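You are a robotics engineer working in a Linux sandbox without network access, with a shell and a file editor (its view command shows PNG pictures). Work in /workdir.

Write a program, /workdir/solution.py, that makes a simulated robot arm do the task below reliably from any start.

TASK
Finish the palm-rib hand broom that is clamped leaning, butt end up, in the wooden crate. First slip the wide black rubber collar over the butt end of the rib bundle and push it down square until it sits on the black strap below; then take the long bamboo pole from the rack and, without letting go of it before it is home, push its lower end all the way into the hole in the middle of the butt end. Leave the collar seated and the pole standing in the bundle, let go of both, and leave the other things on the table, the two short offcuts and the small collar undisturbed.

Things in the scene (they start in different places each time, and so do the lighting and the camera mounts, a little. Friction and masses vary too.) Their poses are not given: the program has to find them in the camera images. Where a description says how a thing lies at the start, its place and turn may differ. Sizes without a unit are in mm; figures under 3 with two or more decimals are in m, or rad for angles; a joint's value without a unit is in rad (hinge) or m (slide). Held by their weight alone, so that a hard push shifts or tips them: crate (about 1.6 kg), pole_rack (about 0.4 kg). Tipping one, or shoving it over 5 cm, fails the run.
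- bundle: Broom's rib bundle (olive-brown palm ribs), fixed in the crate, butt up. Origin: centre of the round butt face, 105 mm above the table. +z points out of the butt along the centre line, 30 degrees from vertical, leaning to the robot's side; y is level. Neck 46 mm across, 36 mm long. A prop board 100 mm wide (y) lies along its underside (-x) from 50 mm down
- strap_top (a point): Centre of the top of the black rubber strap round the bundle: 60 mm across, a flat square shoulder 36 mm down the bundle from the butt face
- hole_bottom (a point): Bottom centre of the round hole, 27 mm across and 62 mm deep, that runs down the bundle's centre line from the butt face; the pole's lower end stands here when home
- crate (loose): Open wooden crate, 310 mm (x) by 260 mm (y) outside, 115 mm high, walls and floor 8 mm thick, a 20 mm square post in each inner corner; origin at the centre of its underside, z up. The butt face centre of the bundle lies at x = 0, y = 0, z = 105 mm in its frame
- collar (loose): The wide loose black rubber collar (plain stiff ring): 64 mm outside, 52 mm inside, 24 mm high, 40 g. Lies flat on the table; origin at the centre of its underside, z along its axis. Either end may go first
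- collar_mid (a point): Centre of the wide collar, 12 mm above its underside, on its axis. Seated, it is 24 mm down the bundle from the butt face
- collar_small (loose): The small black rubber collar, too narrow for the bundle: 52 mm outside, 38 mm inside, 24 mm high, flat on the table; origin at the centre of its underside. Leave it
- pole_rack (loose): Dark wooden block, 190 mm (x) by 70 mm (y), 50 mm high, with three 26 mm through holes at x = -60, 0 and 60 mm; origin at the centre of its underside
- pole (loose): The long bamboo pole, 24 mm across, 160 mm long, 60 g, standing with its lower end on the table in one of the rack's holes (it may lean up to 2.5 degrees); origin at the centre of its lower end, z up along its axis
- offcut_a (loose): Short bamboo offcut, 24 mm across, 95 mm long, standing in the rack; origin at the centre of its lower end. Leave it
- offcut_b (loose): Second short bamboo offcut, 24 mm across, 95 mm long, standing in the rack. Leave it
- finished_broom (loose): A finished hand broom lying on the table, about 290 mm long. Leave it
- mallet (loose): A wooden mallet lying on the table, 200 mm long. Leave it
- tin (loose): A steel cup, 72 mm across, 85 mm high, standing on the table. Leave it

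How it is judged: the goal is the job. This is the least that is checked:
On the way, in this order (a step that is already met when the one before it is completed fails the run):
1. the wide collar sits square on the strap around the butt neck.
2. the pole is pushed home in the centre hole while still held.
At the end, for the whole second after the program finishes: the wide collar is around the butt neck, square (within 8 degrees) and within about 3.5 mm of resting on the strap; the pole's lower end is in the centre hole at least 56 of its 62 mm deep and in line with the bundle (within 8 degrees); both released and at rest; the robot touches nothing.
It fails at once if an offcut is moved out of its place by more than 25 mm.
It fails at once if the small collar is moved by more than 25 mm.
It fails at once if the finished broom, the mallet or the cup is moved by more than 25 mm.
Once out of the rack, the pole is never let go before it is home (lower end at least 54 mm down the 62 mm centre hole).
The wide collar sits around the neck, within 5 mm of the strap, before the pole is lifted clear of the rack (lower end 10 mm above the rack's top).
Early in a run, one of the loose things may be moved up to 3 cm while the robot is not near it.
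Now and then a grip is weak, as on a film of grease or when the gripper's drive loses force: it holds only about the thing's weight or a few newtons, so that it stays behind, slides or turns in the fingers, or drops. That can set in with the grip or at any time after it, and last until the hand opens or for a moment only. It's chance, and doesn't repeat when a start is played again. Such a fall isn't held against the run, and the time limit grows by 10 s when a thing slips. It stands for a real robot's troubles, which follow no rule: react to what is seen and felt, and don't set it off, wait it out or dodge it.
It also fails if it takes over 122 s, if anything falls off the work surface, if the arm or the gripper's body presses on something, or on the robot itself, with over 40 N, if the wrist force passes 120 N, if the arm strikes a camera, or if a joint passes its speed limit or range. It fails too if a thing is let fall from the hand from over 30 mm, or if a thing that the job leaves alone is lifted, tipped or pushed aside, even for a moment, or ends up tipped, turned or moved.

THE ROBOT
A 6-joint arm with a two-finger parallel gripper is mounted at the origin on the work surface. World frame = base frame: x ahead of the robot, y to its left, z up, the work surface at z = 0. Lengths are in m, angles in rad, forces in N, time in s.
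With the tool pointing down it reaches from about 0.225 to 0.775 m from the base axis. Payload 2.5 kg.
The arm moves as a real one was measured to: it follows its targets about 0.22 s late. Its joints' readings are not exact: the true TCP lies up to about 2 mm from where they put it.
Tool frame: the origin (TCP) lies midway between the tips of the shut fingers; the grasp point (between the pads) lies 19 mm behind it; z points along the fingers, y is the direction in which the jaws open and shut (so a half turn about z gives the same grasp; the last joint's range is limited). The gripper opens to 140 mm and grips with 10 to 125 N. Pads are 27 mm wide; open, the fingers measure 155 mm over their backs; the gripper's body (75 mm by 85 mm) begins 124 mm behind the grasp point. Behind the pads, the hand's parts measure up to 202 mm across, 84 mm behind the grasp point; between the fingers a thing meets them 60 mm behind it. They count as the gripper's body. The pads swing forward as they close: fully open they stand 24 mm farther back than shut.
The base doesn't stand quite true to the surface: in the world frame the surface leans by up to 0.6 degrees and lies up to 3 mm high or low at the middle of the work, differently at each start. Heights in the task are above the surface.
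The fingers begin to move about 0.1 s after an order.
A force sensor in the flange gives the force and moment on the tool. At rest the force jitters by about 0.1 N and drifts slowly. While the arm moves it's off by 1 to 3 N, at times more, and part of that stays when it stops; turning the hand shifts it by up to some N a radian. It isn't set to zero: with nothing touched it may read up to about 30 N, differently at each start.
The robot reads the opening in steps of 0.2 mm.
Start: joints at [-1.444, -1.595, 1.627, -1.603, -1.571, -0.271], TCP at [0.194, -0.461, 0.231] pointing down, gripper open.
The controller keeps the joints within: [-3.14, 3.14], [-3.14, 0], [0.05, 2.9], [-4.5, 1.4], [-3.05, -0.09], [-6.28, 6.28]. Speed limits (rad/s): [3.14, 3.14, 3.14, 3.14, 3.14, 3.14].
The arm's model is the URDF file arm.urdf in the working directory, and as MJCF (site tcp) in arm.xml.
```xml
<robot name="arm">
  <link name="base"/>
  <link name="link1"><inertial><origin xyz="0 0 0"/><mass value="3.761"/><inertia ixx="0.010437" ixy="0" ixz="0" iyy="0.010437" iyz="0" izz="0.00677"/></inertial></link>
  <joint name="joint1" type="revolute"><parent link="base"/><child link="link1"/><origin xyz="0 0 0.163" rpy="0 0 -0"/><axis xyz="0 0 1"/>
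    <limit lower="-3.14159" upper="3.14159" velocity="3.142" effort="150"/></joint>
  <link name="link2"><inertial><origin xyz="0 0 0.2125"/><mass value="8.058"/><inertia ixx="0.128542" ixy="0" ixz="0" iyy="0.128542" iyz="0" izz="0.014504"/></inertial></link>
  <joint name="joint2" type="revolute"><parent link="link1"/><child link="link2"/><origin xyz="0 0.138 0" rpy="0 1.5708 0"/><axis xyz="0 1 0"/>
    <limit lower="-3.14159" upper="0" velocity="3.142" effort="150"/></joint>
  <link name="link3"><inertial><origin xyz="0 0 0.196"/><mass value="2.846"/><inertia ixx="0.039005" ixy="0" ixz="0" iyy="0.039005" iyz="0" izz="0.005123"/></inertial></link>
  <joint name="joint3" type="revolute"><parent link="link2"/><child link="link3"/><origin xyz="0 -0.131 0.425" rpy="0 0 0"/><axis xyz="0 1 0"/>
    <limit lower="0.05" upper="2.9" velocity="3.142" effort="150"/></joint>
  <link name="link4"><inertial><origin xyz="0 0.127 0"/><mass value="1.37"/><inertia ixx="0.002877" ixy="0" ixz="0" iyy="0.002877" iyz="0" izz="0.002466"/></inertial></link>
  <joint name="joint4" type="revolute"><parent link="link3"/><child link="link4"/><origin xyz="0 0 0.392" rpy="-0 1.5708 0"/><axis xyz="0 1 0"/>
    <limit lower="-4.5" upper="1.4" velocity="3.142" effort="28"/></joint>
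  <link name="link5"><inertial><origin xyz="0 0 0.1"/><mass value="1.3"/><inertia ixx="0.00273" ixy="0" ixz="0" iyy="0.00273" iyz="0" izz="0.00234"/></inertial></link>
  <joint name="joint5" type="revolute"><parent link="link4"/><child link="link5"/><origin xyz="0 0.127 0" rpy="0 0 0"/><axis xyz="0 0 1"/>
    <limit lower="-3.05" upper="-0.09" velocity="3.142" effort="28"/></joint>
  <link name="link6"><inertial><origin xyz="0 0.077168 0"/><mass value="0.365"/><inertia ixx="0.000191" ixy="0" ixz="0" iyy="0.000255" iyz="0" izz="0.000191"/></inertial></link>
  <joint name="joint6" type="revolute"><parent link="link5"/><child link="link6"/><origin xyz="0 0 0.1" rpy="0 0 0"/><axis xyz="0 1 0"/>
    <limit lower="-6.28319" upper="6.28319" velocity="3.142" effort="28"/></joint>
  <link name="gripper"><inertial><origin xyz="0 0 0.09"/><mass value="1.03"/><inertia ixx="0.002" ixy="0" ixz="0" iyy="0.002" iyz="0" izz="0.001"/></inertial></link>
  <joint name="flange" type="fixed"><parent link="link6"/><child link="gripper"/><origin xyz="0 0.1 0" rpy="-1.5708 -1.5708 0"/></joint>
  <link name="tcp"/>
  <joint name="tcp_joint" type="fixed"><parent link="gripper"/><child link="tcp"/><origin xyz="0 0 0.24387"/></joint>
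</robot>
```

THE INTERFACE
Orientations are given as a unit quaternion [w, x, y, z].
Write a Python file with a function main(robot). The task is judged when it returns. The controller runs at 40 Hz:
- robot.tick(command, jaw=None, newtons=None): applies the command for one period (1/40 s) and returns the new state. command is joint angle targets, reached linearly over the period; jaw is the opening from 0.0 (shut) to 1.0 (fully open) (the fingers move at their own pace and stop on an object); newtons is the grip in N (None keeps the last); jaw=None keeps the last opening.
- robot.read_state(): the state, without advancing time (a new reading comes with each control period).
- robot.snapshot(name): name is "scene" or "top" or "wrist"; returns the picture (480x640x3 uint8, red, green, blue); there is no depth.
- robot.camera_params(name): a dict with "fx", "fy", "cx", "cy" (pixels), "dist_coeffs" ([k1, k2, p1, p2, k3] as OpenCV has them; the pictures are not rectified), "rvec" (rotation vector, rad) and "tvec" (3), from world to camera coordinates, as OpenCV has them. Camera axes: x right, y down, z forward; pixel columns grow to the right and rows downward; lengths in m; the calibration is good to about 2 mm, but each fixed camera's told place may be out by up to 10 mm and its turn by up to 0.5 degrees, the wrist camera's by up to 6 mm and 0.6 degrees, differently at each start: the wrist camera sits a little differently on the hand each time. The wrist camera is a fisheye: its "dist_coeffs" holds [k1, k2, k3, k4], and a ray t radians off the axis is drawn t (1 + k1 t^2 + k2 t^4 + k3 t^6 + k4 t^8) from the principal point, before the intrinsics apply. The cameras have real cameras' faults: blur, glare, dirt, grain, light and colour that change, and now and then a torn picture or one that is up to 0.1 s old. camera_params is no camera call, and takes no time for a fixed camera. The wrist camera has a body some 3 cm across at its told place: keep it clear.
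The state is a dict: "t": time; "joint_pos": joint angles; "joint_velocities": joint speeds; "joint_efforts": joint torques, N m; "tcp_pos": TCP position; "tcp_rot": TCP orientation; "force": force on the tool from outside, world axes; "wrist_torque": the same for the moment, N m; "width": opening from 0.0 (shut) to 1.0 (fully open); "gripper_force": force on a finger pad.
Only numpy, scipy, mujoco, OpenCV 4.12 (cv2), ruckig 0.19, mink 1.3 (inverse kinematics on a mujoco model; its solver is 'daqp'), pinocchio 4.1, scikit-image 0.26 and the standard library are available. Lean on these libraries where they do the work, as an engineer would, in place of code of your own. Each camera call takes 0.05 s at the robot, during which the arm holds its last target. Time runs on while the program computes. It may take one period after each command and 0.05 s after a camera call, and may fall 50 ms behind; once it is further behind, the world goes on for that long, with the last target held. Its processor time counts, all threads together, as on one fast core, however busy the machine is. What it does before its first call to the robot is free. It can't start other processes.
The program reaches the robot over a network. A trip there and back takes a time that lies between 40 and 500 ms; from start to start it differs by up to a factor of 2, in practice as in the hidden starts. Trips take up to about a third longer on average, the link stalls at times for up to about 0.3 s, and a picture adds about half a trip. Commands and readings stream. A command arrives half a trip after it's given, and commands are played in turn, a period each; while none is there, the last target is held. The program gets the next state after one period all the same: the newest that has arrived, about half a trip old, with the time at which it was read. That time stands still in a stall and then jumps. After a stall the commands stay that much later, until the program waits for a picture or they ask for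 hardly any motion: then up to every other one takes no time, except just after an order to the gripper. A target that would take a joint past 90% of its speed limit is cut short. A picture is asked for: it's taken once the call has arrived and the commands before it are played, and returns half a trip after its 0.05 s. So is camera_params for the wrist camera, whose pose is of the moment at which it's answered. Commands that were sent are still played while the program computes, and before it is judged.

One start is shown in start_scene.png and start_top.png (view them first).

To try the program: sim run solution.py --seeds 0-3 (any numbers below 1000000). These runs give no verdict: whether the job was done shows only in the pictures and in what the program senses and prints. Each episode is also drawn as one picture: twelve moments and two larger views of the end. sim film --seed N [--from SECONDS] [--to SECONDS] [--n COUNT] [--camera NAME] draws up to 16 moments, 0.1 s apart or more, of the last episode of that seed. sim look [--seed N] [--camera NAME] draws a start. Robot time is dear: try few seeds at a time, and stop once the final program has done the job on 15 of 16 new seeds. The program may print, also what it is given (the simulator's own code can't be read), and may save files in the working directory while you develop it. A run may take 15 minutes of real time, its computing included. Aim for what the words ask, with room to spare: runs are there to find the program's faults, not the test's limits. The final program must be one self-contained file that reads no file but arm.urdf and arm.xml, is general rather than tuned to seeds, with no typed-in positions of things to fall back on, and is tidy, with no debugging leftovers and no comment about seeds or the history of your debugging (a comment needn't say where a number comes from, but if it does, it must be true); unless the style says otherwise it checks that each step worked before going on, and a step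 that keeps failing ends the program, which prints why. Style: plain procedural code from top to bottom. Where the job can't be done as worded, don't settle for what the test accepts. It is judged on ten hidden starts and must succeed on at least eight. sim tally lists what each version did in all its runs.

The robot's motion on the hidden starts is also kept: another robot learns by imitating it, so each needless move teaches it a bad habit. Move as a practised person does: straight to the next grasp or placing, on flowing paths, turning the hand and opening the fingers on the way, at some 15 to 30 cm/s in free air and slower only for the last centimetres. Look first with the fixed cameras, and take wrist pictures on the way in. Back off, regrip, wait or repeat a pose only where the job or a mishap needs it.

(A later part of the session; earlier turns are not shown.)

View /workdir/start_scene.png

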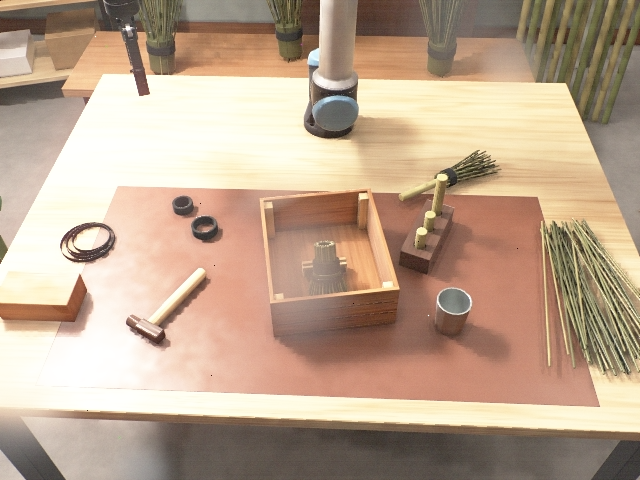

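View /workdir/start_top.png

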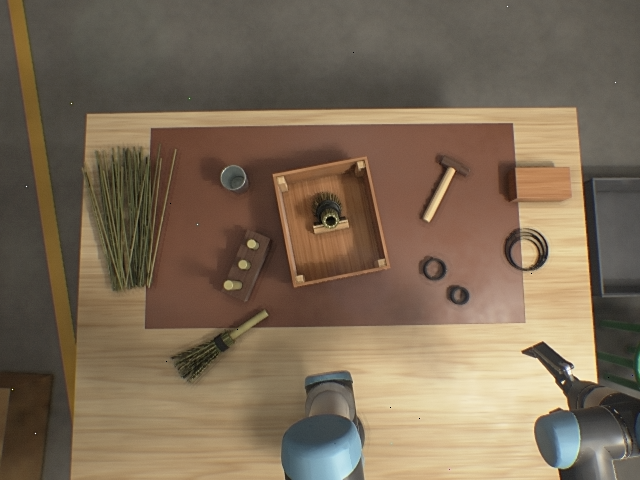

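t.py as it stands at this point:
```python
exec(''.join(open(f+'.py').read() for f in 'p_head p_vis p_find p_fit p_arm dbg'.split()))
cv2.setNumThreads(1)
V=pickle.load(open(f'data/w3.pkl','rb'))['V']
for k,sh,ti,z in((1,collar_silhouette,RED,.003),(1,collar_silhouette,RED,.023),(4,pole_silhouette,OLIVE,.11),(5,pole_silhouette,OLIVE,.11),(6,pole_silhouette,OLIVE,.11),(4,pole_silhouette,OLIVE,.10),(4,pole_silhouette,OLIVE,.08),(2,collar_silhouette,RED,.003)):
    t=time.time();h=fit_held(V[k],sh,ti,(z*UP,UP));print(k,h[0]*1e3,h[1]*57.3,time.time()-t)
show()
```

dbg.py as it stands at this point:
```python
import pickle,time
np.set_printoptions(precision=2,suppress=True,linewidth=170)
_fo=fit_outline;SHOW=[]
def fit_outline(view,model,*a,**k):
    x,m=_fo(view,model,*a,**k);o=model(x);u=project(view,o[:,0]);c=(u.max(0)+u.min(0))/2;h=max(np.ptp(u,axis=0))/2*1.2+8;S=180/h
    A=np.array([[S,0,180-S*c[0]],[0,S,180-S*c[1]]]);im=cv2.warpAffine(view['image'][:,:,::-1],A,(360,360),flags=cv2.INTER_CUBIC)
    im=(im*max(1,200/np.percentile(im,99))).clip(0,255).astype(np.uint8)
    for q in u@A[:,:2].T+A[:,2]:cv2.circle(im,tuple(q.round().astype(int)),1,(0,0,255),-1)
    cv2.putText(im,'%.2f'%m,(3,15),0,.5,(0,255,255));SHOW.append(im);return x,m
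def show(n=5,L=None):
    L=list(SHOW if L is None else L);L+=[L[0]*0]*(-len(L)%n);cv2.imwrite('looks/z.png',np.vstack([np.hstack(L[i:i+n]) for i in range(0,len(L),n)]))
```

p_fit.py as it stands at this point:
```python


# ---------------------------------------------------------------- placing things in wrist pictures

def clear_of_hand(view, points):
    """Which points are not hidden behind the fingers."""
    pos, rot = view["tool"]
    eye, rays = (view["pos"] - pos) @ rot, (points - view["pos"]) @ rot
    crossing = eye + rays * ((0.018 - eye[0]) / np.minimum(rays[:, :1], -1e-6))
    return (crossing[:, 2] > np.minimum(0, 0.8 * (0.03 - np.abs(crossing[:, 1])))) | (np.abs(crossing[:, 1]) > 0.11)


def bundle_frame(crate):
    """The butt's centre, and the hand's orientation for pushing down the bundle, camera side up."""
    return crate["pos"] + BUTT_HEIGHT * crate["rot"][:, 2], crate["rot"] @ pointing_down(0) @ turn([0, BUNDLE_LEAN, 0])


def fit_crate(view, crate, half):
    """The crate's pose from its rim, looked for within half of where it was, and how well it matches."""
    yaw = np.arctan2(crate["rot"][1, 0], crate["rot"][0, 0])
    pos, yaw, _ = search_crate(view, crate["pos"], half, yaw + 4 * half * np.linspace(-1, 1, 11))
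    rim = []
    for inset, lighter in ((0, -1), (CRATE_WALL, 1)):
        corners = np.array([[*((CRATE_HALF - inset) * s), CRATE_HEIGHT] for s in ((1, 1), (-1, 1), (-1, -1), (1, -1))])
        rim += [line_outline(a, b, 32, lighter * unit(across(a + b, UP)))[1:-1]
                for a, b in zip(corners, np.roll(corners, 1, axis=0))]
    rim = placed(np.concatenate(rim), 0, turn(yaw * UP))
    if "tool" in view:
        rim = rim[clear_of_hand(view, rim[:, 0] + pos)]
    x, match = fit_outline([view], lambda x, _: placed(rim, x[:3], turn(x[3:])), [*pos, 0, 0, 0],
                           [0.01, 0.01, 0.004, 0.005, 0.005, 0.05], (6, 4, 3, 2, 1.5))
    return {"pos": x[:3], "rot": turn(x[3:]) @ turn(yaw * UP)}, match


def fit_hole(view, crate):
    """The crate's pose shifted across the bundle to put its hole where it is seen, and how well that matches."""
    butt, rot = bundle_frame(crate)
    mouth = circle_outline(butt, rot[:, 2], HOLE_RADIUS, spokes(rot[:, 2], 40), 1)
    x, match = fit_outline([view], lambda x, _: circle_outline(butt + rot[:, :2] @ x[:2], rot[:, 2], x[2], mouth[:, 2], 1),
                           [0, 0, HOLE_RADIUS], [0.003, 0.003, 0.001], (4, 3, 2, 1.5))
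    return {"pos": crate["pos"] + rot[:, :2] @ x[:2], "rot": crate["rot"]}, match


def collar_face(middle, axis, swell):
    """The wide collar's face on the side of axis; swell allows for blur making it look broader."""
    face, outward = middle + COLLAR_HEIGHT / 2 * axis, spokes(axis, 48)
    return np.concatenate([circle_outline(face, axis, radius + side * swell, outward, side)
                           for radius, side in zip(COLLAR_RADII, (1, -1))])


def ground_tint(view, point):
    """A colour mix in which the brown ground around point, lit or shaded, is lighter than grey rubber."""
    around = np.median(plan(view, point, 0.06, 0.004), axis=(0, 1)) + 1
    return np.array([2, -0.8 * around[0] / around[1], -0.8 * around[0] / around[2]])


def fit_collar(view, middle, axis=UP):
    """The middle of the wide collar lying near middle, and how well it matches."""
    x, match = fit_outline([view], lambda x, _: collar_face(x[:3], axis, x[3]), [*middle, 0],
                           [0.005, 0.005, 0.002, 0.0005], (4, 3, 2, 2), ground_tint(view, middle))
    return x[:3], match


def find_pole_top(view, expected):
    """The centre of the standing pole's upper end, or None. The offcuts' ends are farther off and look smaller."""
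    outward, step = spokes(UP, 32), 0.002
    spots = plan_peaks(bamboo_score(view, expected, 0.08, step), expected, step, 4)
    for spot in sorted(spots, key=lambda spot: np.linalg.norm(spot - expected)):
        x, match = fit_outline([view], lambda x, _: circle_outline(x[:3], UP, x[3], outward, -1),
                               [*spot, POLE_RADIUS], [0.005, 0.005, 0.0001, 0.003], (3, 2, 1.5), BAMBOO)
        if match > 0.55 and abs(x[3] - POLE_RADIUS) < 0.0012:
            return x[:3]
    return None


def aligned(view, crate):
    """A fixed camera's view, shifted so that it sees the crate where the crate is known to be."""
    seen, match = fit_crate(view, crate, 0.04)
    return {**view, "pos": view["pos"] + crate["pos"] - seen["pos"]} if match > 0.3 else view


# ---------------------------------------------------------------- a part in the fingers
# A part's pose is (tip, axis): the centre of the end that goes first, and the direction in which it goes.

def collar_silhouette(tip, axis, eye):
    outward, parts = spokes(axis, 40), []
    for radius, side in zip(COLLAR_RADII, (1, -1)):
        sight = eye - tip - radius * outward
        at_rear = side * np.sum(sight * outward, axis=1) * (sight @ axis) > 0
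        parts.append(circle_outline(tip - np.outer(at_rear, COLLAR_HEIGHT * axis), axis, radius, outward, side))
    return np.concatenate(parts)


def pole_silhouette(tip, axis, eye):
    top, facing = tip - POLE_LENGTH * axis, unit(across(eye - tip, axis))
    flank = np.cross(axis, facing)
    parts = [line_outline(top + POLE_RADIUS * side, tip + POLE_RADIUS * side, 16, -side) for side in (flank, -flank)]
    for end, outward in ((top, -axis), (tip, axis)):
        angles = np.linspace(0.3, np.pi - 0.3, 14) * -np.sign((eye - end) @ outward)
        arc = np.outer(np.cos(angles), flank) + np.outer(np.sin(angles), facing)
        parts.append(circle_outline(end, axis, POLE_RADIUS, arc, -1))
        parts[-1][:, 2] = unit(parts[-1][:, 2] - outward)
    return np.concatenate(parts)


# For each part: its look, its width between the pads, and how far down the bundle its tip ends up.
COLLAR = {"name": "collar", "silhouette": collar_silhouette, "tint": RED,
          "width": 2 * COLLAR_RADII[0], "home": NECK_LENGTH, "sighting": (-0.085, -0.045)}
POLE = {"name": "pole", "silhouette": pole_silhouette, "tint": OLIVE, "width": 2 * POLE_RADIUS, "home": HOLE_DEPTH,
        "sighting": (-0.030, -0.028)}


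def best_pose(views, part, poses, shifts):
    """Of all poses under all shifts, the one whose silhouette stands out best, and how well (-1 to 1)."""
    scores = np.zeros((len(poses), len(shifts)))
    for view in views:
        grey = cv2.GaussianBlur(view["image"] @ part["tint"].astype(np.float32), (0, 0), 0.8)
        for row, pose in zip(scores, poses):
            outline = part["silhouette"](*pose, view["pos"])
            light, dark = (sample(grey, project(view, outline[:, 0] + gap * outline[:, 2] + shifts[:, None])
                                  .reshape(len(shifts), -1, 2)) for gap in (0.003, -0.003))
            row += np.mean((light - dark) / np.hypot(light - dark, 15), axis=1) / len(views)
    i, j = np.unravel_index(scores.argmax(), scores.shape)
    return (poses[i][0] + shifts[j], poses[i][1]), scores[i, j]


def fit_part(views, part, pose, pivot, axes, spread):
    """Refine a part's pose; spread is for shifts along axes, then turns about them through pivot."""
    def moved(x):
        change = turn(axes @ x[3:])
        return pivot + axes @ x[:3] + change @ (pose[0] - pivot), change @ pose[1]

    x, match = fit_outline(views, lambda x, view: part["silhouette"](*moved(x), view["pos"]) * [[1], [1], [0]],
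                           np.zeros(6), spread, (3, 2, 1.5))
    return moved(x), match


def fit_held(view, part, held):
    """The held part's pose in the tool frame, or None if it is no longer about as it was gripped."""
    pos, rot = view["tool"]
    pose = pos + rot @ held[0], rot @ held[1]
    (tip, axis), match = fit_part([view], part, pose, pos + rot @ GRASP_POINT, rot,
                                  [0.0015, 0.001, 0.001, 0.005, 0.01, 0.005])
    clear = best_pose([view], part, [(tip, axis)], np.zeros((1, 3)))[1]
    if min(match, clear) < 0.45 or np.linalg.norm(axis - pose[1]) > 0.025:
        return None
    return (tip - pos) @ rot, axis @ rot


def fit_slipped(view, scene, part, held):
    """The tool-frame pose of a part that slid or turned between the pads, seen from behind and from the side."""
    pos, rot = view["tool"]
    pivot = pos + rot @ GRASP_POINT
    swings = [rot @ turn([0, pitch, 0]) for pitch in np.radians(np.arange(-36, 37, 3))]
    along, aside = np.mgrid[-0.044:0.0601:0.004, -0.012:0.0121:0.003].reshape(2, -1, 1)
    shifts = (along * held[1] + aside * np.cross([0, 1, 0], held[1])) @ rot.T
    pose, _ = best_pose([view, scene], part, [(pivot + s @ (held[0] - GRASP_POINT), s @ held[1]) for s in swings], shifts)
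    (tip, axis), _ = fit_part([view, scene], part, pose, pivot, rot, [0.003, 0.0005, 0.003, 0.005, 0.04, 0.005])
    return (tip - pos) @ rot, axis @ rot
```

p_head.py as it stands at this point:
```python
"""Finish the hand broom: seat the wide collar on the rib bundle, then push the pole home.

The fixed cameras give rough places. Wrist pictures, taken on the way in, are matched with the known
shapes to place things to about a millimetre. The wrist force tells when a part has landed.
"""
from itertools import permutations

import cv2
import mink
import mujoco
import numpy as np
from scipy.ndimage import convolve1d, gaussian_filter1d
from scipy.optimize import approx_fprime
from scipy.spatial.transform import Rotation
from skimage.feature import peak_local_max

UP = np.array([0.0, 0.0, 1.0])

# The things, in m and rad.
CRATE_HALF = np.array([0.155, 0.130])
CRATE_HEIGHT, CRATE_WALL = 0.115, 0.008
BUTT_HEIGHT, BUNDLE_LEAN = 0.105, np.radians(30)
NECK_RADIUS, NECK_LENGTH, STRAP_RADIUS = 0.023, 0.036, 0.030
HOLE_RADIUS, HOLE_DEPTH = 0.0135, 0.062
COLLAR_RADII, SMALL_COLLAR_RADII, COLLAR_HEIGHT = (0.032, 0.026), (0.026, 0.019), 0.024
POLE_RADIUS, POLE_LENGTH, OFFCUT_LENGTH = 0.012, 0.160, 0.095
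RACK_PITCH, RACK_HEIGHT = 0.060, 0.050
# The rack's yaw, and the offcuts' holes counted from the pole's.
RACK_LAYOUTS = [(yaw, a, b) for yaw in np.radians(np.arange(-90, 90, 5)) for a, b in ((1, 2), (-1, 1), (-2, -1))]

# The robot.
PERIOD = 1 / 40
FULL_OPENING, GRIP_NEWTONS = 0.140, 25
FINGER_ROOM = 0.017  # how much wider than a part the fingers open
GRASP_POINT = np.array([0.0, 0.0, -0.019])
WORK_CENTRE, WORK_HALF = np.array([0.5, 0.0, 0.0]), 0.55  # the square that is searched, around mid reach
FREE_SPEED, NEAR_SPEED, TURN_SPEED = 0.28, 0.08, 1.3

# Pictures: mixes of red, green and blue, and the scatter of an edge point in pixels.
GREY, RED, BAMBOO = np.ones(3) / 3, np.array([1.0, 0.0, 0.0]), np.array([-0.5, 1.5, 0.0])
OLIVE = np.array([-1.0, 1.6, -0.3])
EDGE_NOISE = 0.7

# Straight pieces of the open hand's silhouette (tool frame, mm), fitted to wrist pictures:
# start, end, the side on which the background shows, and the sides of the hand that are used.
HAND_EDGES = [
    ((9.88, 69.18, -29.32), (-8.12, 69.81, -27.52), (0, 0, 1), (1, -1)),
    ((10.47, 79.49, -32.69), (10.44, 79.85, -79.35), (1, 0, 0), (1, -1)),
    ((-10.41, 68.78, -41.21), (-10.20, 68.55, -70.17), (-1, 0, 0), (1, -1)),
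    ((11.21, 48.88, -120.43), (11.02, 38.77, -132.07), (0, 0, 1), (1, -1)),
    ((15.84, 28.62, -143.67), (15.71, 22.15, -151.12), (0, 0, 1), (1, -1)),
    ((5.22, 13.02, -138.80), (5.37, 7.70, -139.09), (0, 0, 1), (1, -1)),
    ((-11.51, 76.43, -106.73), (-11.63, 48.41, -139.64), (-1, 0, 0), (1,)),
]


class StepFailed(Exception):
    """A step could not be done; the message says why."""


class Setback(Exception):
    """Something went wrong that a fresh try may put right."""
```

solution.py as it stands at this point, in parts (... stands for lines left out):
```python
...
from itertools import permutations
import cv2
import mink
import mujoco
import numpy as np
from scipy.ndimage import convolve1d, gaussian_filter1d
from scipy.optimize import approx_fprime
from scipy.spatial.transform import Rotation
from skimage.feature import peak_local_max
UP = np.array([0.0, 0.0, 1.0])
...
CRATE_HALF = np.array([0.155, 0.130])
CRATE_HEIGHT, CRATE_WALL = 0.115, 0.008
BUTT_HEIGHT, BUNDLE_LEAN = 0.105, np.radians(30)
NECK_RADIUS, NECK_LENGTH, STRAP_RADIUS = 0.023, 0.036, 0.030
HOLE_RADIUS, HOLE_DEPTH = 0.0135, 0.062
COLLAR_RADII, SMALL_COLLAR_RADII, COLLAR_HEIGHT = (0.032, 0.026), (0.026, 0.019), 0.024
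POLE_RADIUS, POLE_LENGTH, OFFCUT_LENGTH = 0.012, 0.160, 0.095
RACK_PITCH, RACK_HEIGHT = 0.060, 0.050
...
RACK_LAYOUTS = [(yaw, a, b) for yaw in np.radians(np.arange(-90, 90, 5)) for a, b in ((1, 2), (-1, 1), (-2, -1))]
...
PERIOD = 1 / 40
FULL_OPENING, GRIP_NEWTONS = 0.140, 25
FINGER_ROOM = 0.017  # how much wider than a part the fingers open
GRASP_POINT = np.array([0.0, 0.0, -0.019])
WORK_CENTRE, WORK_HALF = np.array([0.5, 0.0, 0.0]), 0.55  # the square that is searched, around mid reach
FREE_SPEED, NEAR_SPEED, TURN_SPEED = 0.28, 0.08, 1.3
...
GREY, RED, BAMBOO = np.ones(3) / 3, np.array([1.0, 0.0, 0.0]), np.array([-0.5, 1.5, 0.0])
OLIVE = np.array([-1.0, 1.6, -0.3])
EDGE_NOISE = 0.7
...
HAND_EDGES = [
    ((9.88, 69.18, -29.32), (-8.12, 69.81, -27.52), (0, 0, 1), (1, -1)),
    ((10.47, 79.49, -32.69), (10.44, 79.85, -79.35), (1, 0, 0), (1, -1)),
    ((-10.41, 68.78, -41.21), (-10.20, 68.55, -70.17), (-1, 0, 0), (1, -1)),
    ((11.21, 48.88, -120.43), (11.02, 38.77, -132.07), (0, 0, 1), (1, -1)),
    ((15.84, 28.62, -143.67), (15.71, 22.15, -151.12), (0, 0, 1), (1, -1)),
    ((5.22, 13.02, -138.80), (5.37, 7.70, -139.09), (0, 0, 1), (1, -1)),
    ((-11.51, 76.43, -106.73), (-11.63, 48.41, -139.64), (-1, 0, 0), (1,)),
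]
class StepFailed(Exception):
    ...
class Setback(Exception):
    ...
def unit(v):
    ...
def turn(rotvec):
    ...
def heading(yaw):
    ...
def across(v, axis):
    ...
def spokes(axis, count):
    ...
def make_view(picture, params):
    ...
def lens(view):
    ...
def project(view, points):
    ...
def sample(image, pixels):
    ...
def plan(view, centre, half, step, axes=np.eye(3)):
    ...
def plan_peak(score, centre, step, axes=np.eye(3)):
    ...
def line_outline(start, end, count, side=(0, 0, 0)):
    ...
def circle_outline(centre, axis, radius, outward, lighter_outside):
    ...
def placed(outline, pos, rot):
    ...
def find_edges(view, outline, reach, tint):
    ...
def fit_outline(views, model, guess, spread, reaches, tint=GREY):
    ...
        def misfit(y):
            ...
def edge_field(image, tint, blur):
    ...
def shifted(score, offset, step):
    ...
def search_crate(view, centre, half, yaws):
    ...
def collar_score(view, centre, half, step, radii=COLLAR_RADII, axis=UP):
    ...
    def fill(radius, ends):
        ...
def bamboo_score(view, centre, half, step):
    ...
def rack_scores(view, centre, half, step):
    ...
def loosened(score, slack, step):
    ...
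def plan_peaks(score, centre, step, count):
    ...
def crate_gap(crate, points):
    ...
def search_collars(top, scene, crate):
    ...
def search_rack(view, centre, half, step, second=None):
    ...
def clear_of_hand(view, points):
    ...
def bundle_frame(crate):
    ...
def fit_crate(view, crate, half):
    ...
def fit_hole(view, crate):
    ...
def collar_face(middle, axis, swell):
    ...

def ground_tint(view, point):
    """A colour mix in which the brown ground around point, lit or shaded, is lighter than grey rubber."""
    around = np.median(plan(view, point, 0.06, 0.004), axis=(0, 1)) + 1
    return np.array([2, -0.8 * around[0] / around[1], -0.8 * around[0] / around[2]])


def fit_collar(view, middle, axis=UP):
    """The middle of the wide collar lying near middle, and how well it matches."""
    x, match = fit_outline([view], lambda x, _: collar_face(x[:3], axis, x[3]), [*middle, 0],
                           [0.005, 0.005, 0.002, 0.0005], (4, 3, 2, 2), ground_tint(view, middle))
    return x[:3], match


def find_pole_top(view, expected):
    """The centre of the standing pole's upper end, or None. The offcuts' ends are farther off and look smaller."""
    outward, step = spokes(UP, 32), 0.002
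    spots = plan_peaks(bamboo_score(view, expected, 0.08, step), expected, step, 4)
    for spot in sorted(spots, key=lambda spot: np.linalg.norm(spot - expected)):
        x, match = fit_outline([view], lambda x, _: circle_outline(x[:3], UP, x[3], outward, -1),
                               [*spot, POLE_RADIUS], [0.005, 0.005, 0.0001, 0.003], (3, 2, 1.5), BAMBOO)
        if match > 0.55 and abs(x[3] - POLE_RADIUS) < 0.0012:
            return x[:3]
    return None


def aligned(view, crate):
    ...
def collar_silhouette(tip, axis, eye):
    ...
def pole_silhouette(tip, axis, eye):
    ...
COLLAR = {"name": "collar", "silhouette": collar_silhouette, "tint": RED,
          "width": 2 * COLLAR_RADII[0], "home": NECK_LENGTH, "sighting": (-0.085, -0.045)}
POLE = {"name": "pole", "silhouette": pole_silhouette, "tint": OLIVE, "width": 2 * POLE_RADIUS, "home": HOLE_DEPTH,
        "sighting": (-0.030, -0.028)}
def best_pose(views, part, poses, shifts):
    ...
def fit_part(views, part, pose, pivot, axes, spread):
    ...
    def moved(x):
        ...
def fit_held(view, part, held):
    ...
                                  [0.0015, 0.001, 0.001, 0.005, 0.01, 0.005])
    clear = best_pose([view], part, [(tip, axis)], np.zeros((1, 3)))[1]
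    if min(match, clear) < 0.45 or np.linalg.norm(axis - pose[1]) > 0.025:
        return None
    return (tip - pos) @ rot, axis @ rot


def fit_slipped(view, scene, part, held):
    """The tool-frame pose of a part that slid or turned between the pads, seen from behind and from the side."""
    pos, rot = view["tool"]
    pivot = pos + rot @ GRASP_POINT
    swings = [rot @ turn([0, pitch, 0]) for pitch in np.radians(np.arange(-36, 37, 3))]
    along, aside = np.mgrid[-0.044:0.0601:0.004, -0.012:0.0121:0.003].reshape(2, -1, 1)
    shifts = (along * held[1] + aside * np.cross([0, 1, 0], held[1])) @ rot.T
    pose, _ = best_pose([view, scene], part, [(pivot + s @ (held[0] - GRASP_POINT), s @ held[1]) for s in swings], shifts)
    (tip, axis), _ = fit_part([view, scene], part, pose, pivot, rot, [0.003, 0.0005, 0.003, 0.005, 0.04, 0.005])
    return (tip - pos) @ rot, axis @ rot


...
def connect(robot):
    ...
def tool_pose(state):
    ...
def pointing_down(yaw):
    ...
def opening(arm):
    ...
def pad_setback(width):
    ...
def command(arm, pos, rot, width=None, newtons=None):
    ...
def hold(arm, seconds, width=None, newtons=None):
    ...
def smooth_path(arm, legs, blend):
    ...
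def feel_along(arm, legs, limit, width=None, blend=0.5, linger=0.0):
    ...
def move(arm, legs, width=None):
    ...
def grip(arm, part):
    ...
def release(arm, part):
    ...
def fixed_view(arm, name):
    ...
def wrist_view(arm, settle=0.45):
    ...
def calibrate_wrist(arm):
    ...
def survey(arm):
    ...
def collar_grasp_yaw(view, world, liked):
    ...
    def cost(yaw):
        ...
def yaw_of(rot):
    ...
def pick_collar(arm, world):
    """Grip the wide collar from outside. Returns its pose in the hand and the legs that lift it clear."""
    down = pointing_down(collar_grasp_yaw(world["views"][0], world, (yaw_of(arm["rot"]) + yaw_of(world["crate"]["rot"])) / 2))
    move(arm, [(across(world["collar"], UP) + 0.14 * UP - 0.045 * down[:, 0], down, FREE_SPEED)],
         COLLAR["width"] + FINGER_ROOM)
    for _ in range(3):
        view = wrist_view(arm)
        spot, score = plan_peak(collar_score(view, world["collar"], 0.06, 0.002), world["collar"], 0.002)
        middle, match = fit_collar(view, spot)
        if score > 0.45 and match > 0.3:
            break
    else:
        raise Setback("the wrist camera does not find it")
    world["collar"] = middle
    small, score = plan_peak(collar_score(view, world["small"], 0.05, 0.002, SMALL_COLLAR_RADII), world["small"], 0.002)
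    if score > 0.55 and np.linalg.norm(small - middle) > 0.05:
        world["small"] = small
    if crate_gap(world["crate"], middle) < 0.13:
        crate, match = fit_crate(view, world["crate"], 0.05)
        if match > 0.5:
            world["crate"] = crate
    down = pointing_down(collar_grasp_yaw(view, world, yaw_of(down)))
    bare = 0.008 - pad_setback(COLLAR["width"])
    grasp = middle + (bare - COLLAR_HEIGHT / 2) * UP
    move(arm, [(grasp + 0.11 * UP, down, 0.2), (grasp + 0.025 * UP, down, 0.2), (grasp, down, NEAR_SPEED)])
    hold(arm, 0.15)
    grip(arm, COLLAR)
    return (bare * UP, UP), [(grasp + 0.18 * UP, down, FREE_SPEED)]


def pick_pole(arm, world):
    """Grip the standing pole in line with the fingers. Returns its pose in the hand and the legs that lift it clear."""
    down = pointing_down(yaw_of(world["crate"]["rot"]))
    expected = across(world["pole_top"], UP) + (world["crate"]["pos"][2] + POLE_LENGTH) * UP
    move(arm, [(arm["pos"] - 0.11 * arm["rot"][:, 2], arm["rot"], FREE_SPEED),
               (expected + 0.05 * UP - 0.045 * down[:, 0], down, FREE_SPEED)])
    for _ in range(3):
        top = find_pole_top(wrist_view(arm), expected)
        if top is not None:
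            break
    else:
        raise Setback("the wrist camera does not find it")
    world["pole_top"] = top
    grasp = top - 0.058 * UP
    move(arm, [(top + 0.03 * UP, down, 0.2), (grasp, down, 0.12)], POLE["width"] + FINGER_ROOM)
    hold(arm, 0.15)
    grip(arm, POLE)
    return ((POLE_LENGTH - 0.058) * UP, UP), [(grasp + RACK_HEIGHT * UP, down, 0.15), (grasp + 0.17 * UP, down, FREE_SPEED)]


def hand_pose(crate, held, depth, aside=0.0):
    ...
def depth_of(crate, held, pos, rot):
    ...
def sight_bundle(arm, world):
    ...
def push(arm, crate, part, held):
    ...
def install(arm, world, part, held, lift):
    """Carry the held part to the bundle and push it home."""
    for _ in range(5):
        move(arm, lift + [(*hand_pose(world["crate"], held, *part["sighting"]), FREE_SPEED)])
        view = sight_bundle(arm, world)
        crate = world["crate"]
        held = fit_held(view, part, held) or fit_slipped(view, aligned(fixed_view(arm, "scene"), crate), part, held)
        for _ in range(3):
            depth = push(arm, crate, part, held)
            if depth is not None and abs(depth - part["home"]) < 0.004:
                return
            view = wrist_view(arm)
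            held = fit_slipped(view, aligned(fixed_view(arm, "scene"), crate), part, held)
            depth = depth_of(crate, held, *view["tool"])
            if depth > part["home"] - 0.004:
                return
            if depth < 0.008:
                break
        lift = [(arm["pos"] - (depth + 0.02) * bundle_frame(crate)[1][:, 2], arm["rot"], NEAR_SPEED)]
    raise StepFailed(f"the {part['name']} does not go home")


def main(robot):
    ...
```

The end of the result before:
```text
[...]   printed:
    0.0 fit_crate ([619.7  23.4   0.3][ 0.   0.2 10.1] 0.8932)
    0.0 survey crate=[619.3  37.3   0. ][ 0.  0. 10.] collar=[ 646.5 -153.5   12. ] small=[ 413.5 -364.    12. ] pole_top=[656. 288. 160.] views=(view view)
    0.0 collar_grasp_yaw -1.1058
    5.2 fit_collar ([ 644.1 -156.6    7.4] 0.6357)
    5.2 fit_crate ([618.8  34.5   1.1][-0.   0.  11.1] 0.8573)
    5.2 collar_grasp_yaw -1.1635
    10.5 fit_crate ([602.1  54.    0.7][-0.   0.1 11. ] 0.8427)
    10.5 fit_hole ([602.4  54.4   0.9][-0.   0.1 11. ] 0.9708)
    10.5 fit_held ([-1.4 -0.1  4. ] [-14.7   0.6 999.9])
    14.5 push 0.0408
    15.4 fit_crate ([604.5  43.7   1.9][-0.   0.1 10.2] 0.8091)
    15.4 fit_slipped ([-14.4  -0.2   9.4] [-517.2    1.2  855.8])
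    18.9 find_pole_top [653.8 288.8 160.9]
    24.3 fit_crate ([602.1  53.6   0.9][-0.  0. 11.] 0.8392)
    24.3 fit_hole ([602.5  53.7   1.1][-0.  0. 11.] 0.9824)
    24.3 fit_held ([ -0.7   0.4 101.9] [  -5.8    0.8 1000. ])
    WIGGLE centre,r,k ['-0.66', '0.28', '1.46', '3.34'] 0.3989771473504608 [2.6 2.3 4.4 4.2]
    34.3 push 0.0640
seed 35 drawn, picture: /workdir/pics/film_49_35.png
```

```bash
cd /workdir; python - <<'E'
s=open('dbg.py').read()
a=s.index('def fit_outline');b=s.index('def show')
s=s[:a]+'''def fit_outline(views,model,*a,**k):
  x,m=_fo(views,model,*a,**k)
  for view in views:
    o=model(x,view);u=project(view,o[:,0]);c=(u.max(0)+u.min(0))/2;h=max(np.ptp(u,axis=0))/2*1.2+12;S=160/h
    A=np.array([[S,0,160-S*c[0]],[0,S,160-S*c[1]]]);im=cv2.warpAffine(view['image'][:,:,::-1],A,(320,320),flags=cv2.INTER_CUBIC)
    im=(im*max(1,200/np.percentile(im,99))).clip(0,255).astype(np.uint8)
    for q in u@A[:,:2].T+A[:,2]:cv2.circle(im,tuple(q.round().astype(int)),1,(0,0,255),-1)
    cv2.putText(im,'%.2f'%m,(3,15),0,.5,(255,0,255));SHOW.append(im)
  return x,m
def calls(seeds,names):
    for s in seeds:
        for n,a,r in pickle.load(open(f'data/r{s}.pkl','rb'))['calls']:
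            if n in names: yield s,n,[globals()[x.upper()] if isinstance(x,str) else x for x in a],r
cv2.setNumThreads(1)
'''+s[b:]
open('dbg.py','w').write(s)
E
echo "exec(''.join(open(f+'.py').read() for f in 'p_head p_vis p_find p_fit p_arm p_job dbg'.split()))" > ld.py
cat > t.py <<'E'
exec(open('ld.py').read())
for s,n,a,r in calls((0,1,7,35),('fit_held','fit_slipped','fit_collar','find_pole_top')):
    print(s,n,globals()[n](*a))
show(6)
E
python t.py >/dev/null
```

View /workdir/looks/z.png

View /workdir/pics/film_49_35.png

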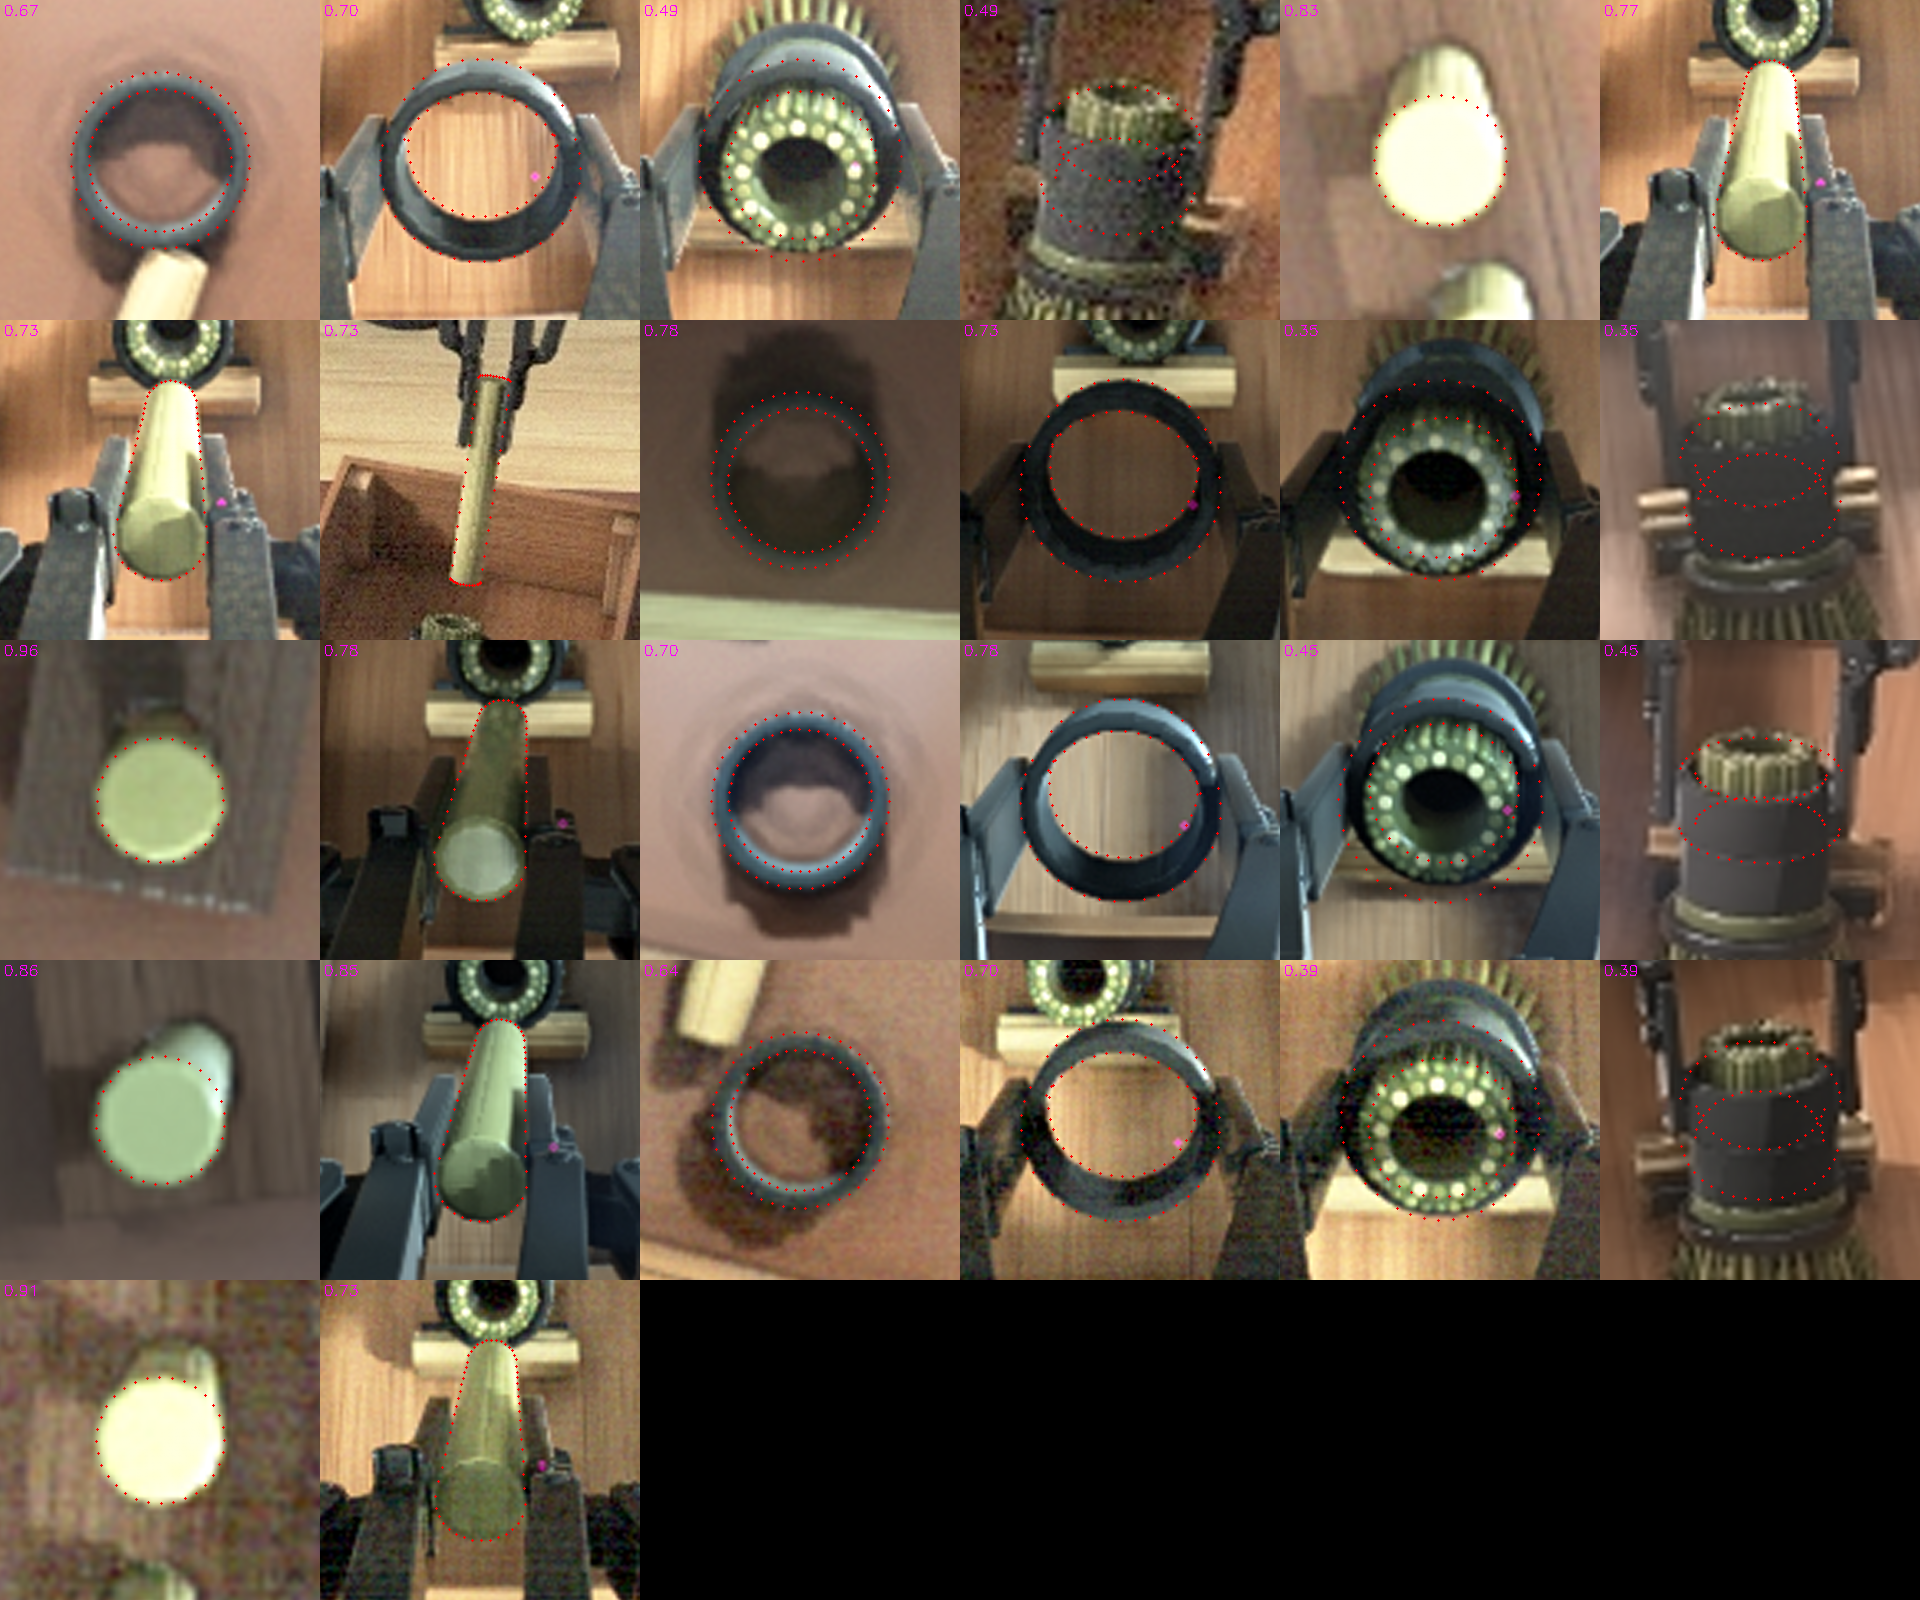

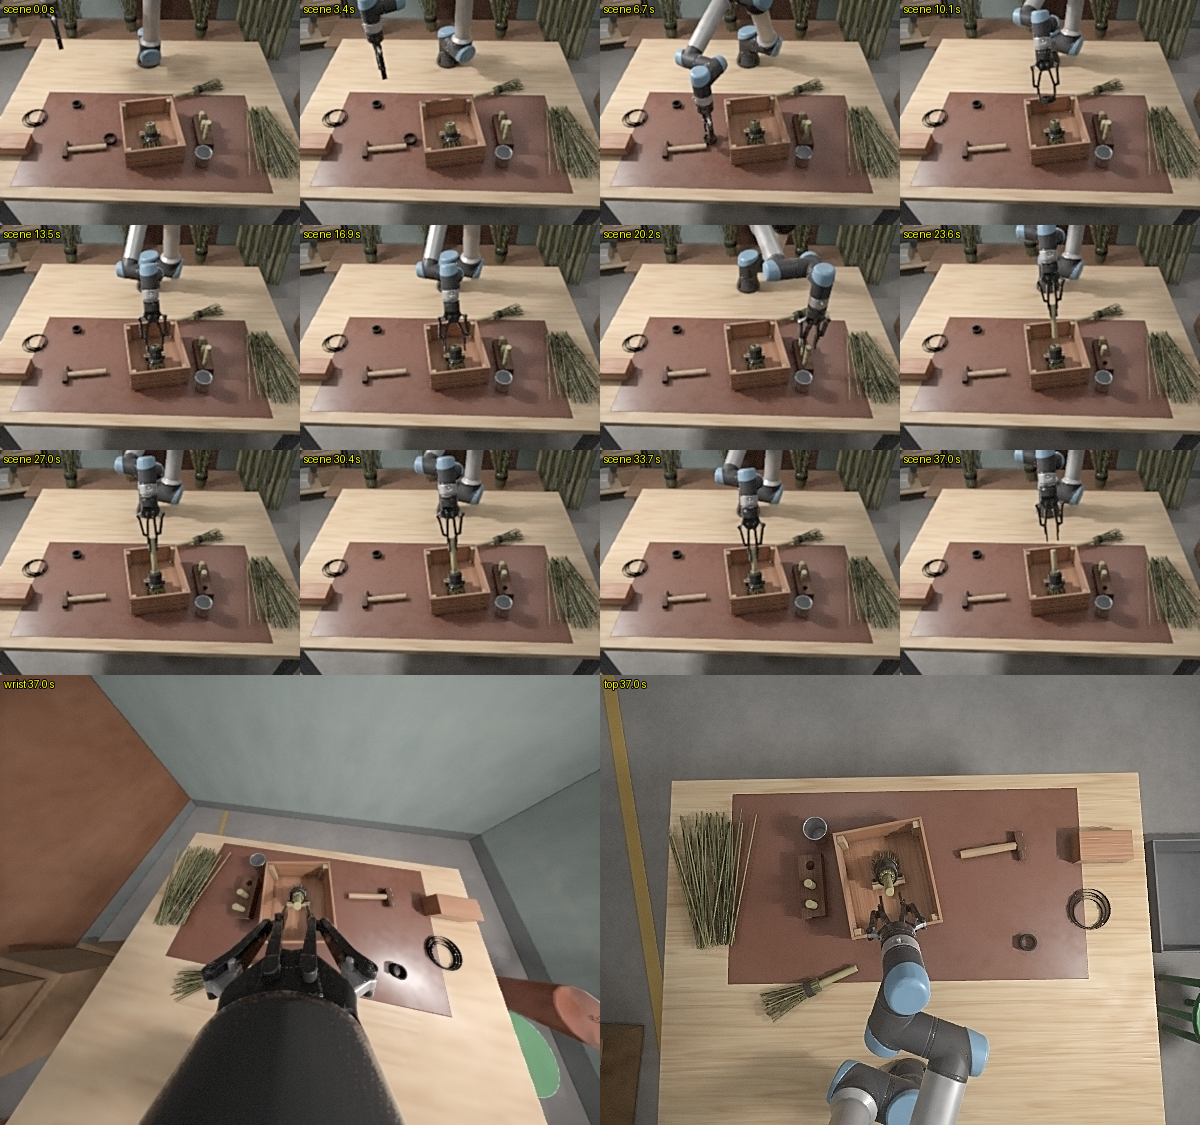

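```bash
cd /workdir; python - <<'E'
s=open('p_fit.py').read()
s=s.replace("zip(COLLAR_RADII, (1, -1))","zip(COLLAR_SEEN_RADII, (1, -1))").replace("[0.005, 0.005, 0.002, 0.0005]","[0.005, 0.005, 0.0015, 0.0005]")
a=s.index('# For each part');b=s.index('def best_pose')
s=s[:a]+'''def pole_stub_silhouette(tip, axis, eye):
    """The part of the pole's silhouette that still shows when it is home."""
    outline = pole_silhouette(tip, axis, eye)
    return outline[(tip - outline[:, 0]) @ axis > HOLE_DEPTH]


# For each part: its look, its width between the pads, how far down the bundle its tip ends up ("home", known
# to within "slack"), and the tip's depth and sideways offset at which the camera sees past it to the hole.
COLLAR = {"name": "collar", "silhouette": collar_silhouette, "tint": RED, "width": 2 * COLLAR_RADII[0],
          "home": NECK_LENGTH, "slack": 0.008, "sighting": (-0.085, -0.045)}
POLE = {"name": "pole", "silhouette": pole_silhouette, "tint": OLIVE, "width": 2 * POLE_RADIUS,
        "home": HOLE_DEPTH, "slack": 0.006, "sighting": (-0.042, -0.025)}


'''+s[b:]
s=s.replace("np.linalg.norm(axis - pose[1]) > 0.025","np.linalg.norm(axis - pose[1]) > 0.04")
s+='''

def collar_seated(scene, crate):
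    """Whether the neck, seen from the side, shows olive ribs just below the butt face and only rubber further down."""
    butt, frame = bundle_frame(crate)

    def olive(first, last):
        patch = np.array([(np.sqrt(NECK_RADIUS ** 2 - y ** 2), y, depth)
                          for y in np.linspace(-0.012, 0.012, 9) for depth in np.linspace(first, last, 9)])
        return sample(scene["image"], project(scene, butt + patch @ frame.T)[None]).mean(axis=(0, 1)) @ [0, 1, -0.7]

    above, below, strap = olive(0.001, 0.008), olive(0.019, 0.034), olive(0.042, 0.052)
    return above - strap > 5 and below - strap < 0.35 * (above - strap)
'''
open('p_fit.py','w').write(s)
s=open('p_head.py').read()
s=s.replace("POLE_RADIUS, POLE_L","COLLAR_SEEN_RADII = (0.0316, 0.0256)  # the wide collar looks a little smaller than it is\nPOLE_RADIUS, POLE_L",1)
open('p_head.py','w').write(s)
E
cat > t.py <<'E'
src=open('ld.py').read().replace(".read() for",".read().replace('    return above','    print(above,below,strap);return above').replace('    if min(match, clear)','    print(match,clear)\\n    if min(match, clear)') for")
exec(src)
for s,n,a,r in calls((0,1,7,35),('fit_held','fit_collar')):
    r=globals()[n](*a);print(s,n,r and r[0]*1e3)
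for s in (0,1,7,35):
    c=[r for _,_,a,r in calls([s],['fit_hole'])][0][0];sc=[a for _,_,a,r in calls([s],['fit_slipped'])][0][1];print(collar_seated(sc,c))
    w=[r for _,_,a,r in calls([s],['survey'])][0];sc=w['views'][1];c=fit_crate(sc,w['crate'],.05)[0];print(collar_seated(sc,c))
T=pickle.load(open('data/r35.pkl','rb'))['ticks']
for t in T[::5]:
    if 5<t['t']<10:print(t['t'],t['tcp_pos']*1e3,t['force']-T[0]['force'],t['width']*140)
E
python t.py
```

```text
0 fit_collar [ 580.36 -372.24   10.  ]
0.621518613143825 0.8943926095962524
0 fit_held [-0.68  0.06  1.98]
0.7692799958045442 0.7537378072738647
0 fit_held [ -1.76   0.11 102.77]
1 fit_collar [ 348.79 -234.17   11.91]
0.6330898337927782 0.8960205316543579
1 fit_held [0.38 0.13 2.82]
0.776938139221513 0.5676345825195312
1 fit_held [ -1.79   0.05 102.74]
7 fit_collar [ 588.5  -252.22   10.25]
0.7138669117343552 0.7661052942276001
7 fit_held [-0.33  0.07  2.39]
0.847619114238286 0.6345457434654236
7 fit_held [  0.43   0.02 101.63]
35 fit_collar [ 644.21 -156.96    9.82]
0.6299597254886224 0.9388229250907898
35 fit_held [-0.99  0.01  2.87]
0.7330599120920855 0.7015077471733093
35 fit_held [ -0.74   0.38 101.94]
55.61959991455078 21.0924617767334 20.866635894775392
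True
54.39915924072266 51.57097129821778 19.188670349121097
False
30.196784591674806 15.072403717041018 14.205359268188479
True
29.272225189208985 26.061276626586917 13.492342376708987
False
48.03181381225586 17.00246276855469 17.943230056762697
True
48.06817779541016 43.42119522094727 16.47134399414063
False
39.66431846618653 12.851487731933595 11.498817825317385
True
46.1268856048584 40.52488288879395 13.074493408203127
False
5.225 [ 626.24 -113.35  140.03] [0.11 0.11 0.03] 81.092
5.3417 [ 626.3  -113.29  140.  ] [-0.09  0.05  0.12] 81.092
5.4667 [ 626.31 -113.28  140.  ] [ 0.24  0.19 -0.14] 81.092
5.6 [ 626.35 -113.38  139.98] [0.31 0.17 0.18] 81.092
5.725 [ 626.95 -114.66  139.1 ] [-0.55  0.97  0.59] 81.092
5.8333 [ 629.04 -119.44  135.85] [-0.37  0.83 -0.33] 81.092
5.975 [ 634.44 -132.2   125.95] [-0.04 -0.82 -0.31] 81.092
6.0833 [ 638.89 -142.93  113.75] [-0.1   0.38 -0.25] 81.092
6.2167 [ 642.45 -151.58   93.42] [ 0.25  0.22 -0.58] 81.092
6.35 [ 643.91 -155.1    69.32] [-0.15  0.58  0.13] 81.092
6.475 [ 644.29 -156.2    47.06] [-0.55  0.34  0.45] 81.092
6.5917 [ 644.27 -156.49   29.87] [ 0.48  0.44 -0.58] 81.092
6.725 [ 644.19 -156.57   15.51] [-0.42 -0.07 -1.36] 81.092
6.85 [ 644.1  -156.56    6.84] [ 0.25  0.34 -0.64] 81.092
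6.975 [ 644.07 -156.56    2.37] [-0.07  0.03 -0.38] 81.092
7.0917 [ 644.1  -156.54    0.67] [-0.33 -0.22  0.13] 81.092
7.2167 [ 644.11 -156.57    0.  ] [ 0.16 -0.06  0.09] 66.88000000000001
7.3417 [ 644.23 -156.65    0.18] [-1.92  0.95  5.49] 62.491
7.4583 [ 644.24 -156.66    0.19] [-2.33  0.95  5.87] 62.491
7.6 [ 644.24 -156.65    0.18] [-2.21  1.06  5.93] 62.491
7.725 [ 644.21 -156.65    0.25] [-0.86  0.2   2.42] 62.491
7.85 [ 643.94 -156.5     2.45] [ 0.06 -0.02 -1.72] 62.491
7.975 [ 643.91 -156.5    13.79] [-0.25 -0.51 -1.49] 62.491
8.1 [ 644.3  -156.68   36.77] [ 0.53 -0.11 -1.32] 62.491
8.225 [ 644.81 -156.91   67.2 ] [ 0.23  0.97 -0.97] 62.491
8.35 [ 645.13 -156.98  100.58] [-0.82 -0.   -1.41] 62.491
8.475 [ 644.53 -155.97  133.02] [ 0.08 -1.16 -0.84] 62.491
8.5917 [ 641.24 -150.83  156.21] [ 1.04 -0.44 -0.73] 62.491
8.7167 [ 633.95 -138.9   169.39] [ 0.56 -0.32 -0.32] 62.491
8.85 [ 623.14 -121.    173.59] [ 0.76 -0.72 -1.2 ] 62.491
8.9667 [ 612.48 -103.49  173.57] [-1.01  0.32 -0.64] 62.491
9.1 [599.74 -82.8  172.03] [-0.02  1.11 -0.08] 62.491
9.2167 [588.37 -64.48 170.18] [-1.08  0.77 -0.5 ] 62.491
9.35 [575.24 -43.48 167.86] [-1.02  1.06 -0.48] 62.491
9.475 [562.98 -23.79 165.65] [-1.7   1.26  0.5 ] 62.491
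9.6 [551.58  -5.58 163.57] [-2.29  1.61 -0.27] 62.491
9.7167 [543.71   6.97 162.13] [-2.03  1.96 -0.85] 62.491
9.85 [539.12  14.43 161.33] [-2.63  1.6  -0.67] 62.491
9.975 [537.55  17.09 161.12] [-1.72  1.9  -0.74] 62.491
```

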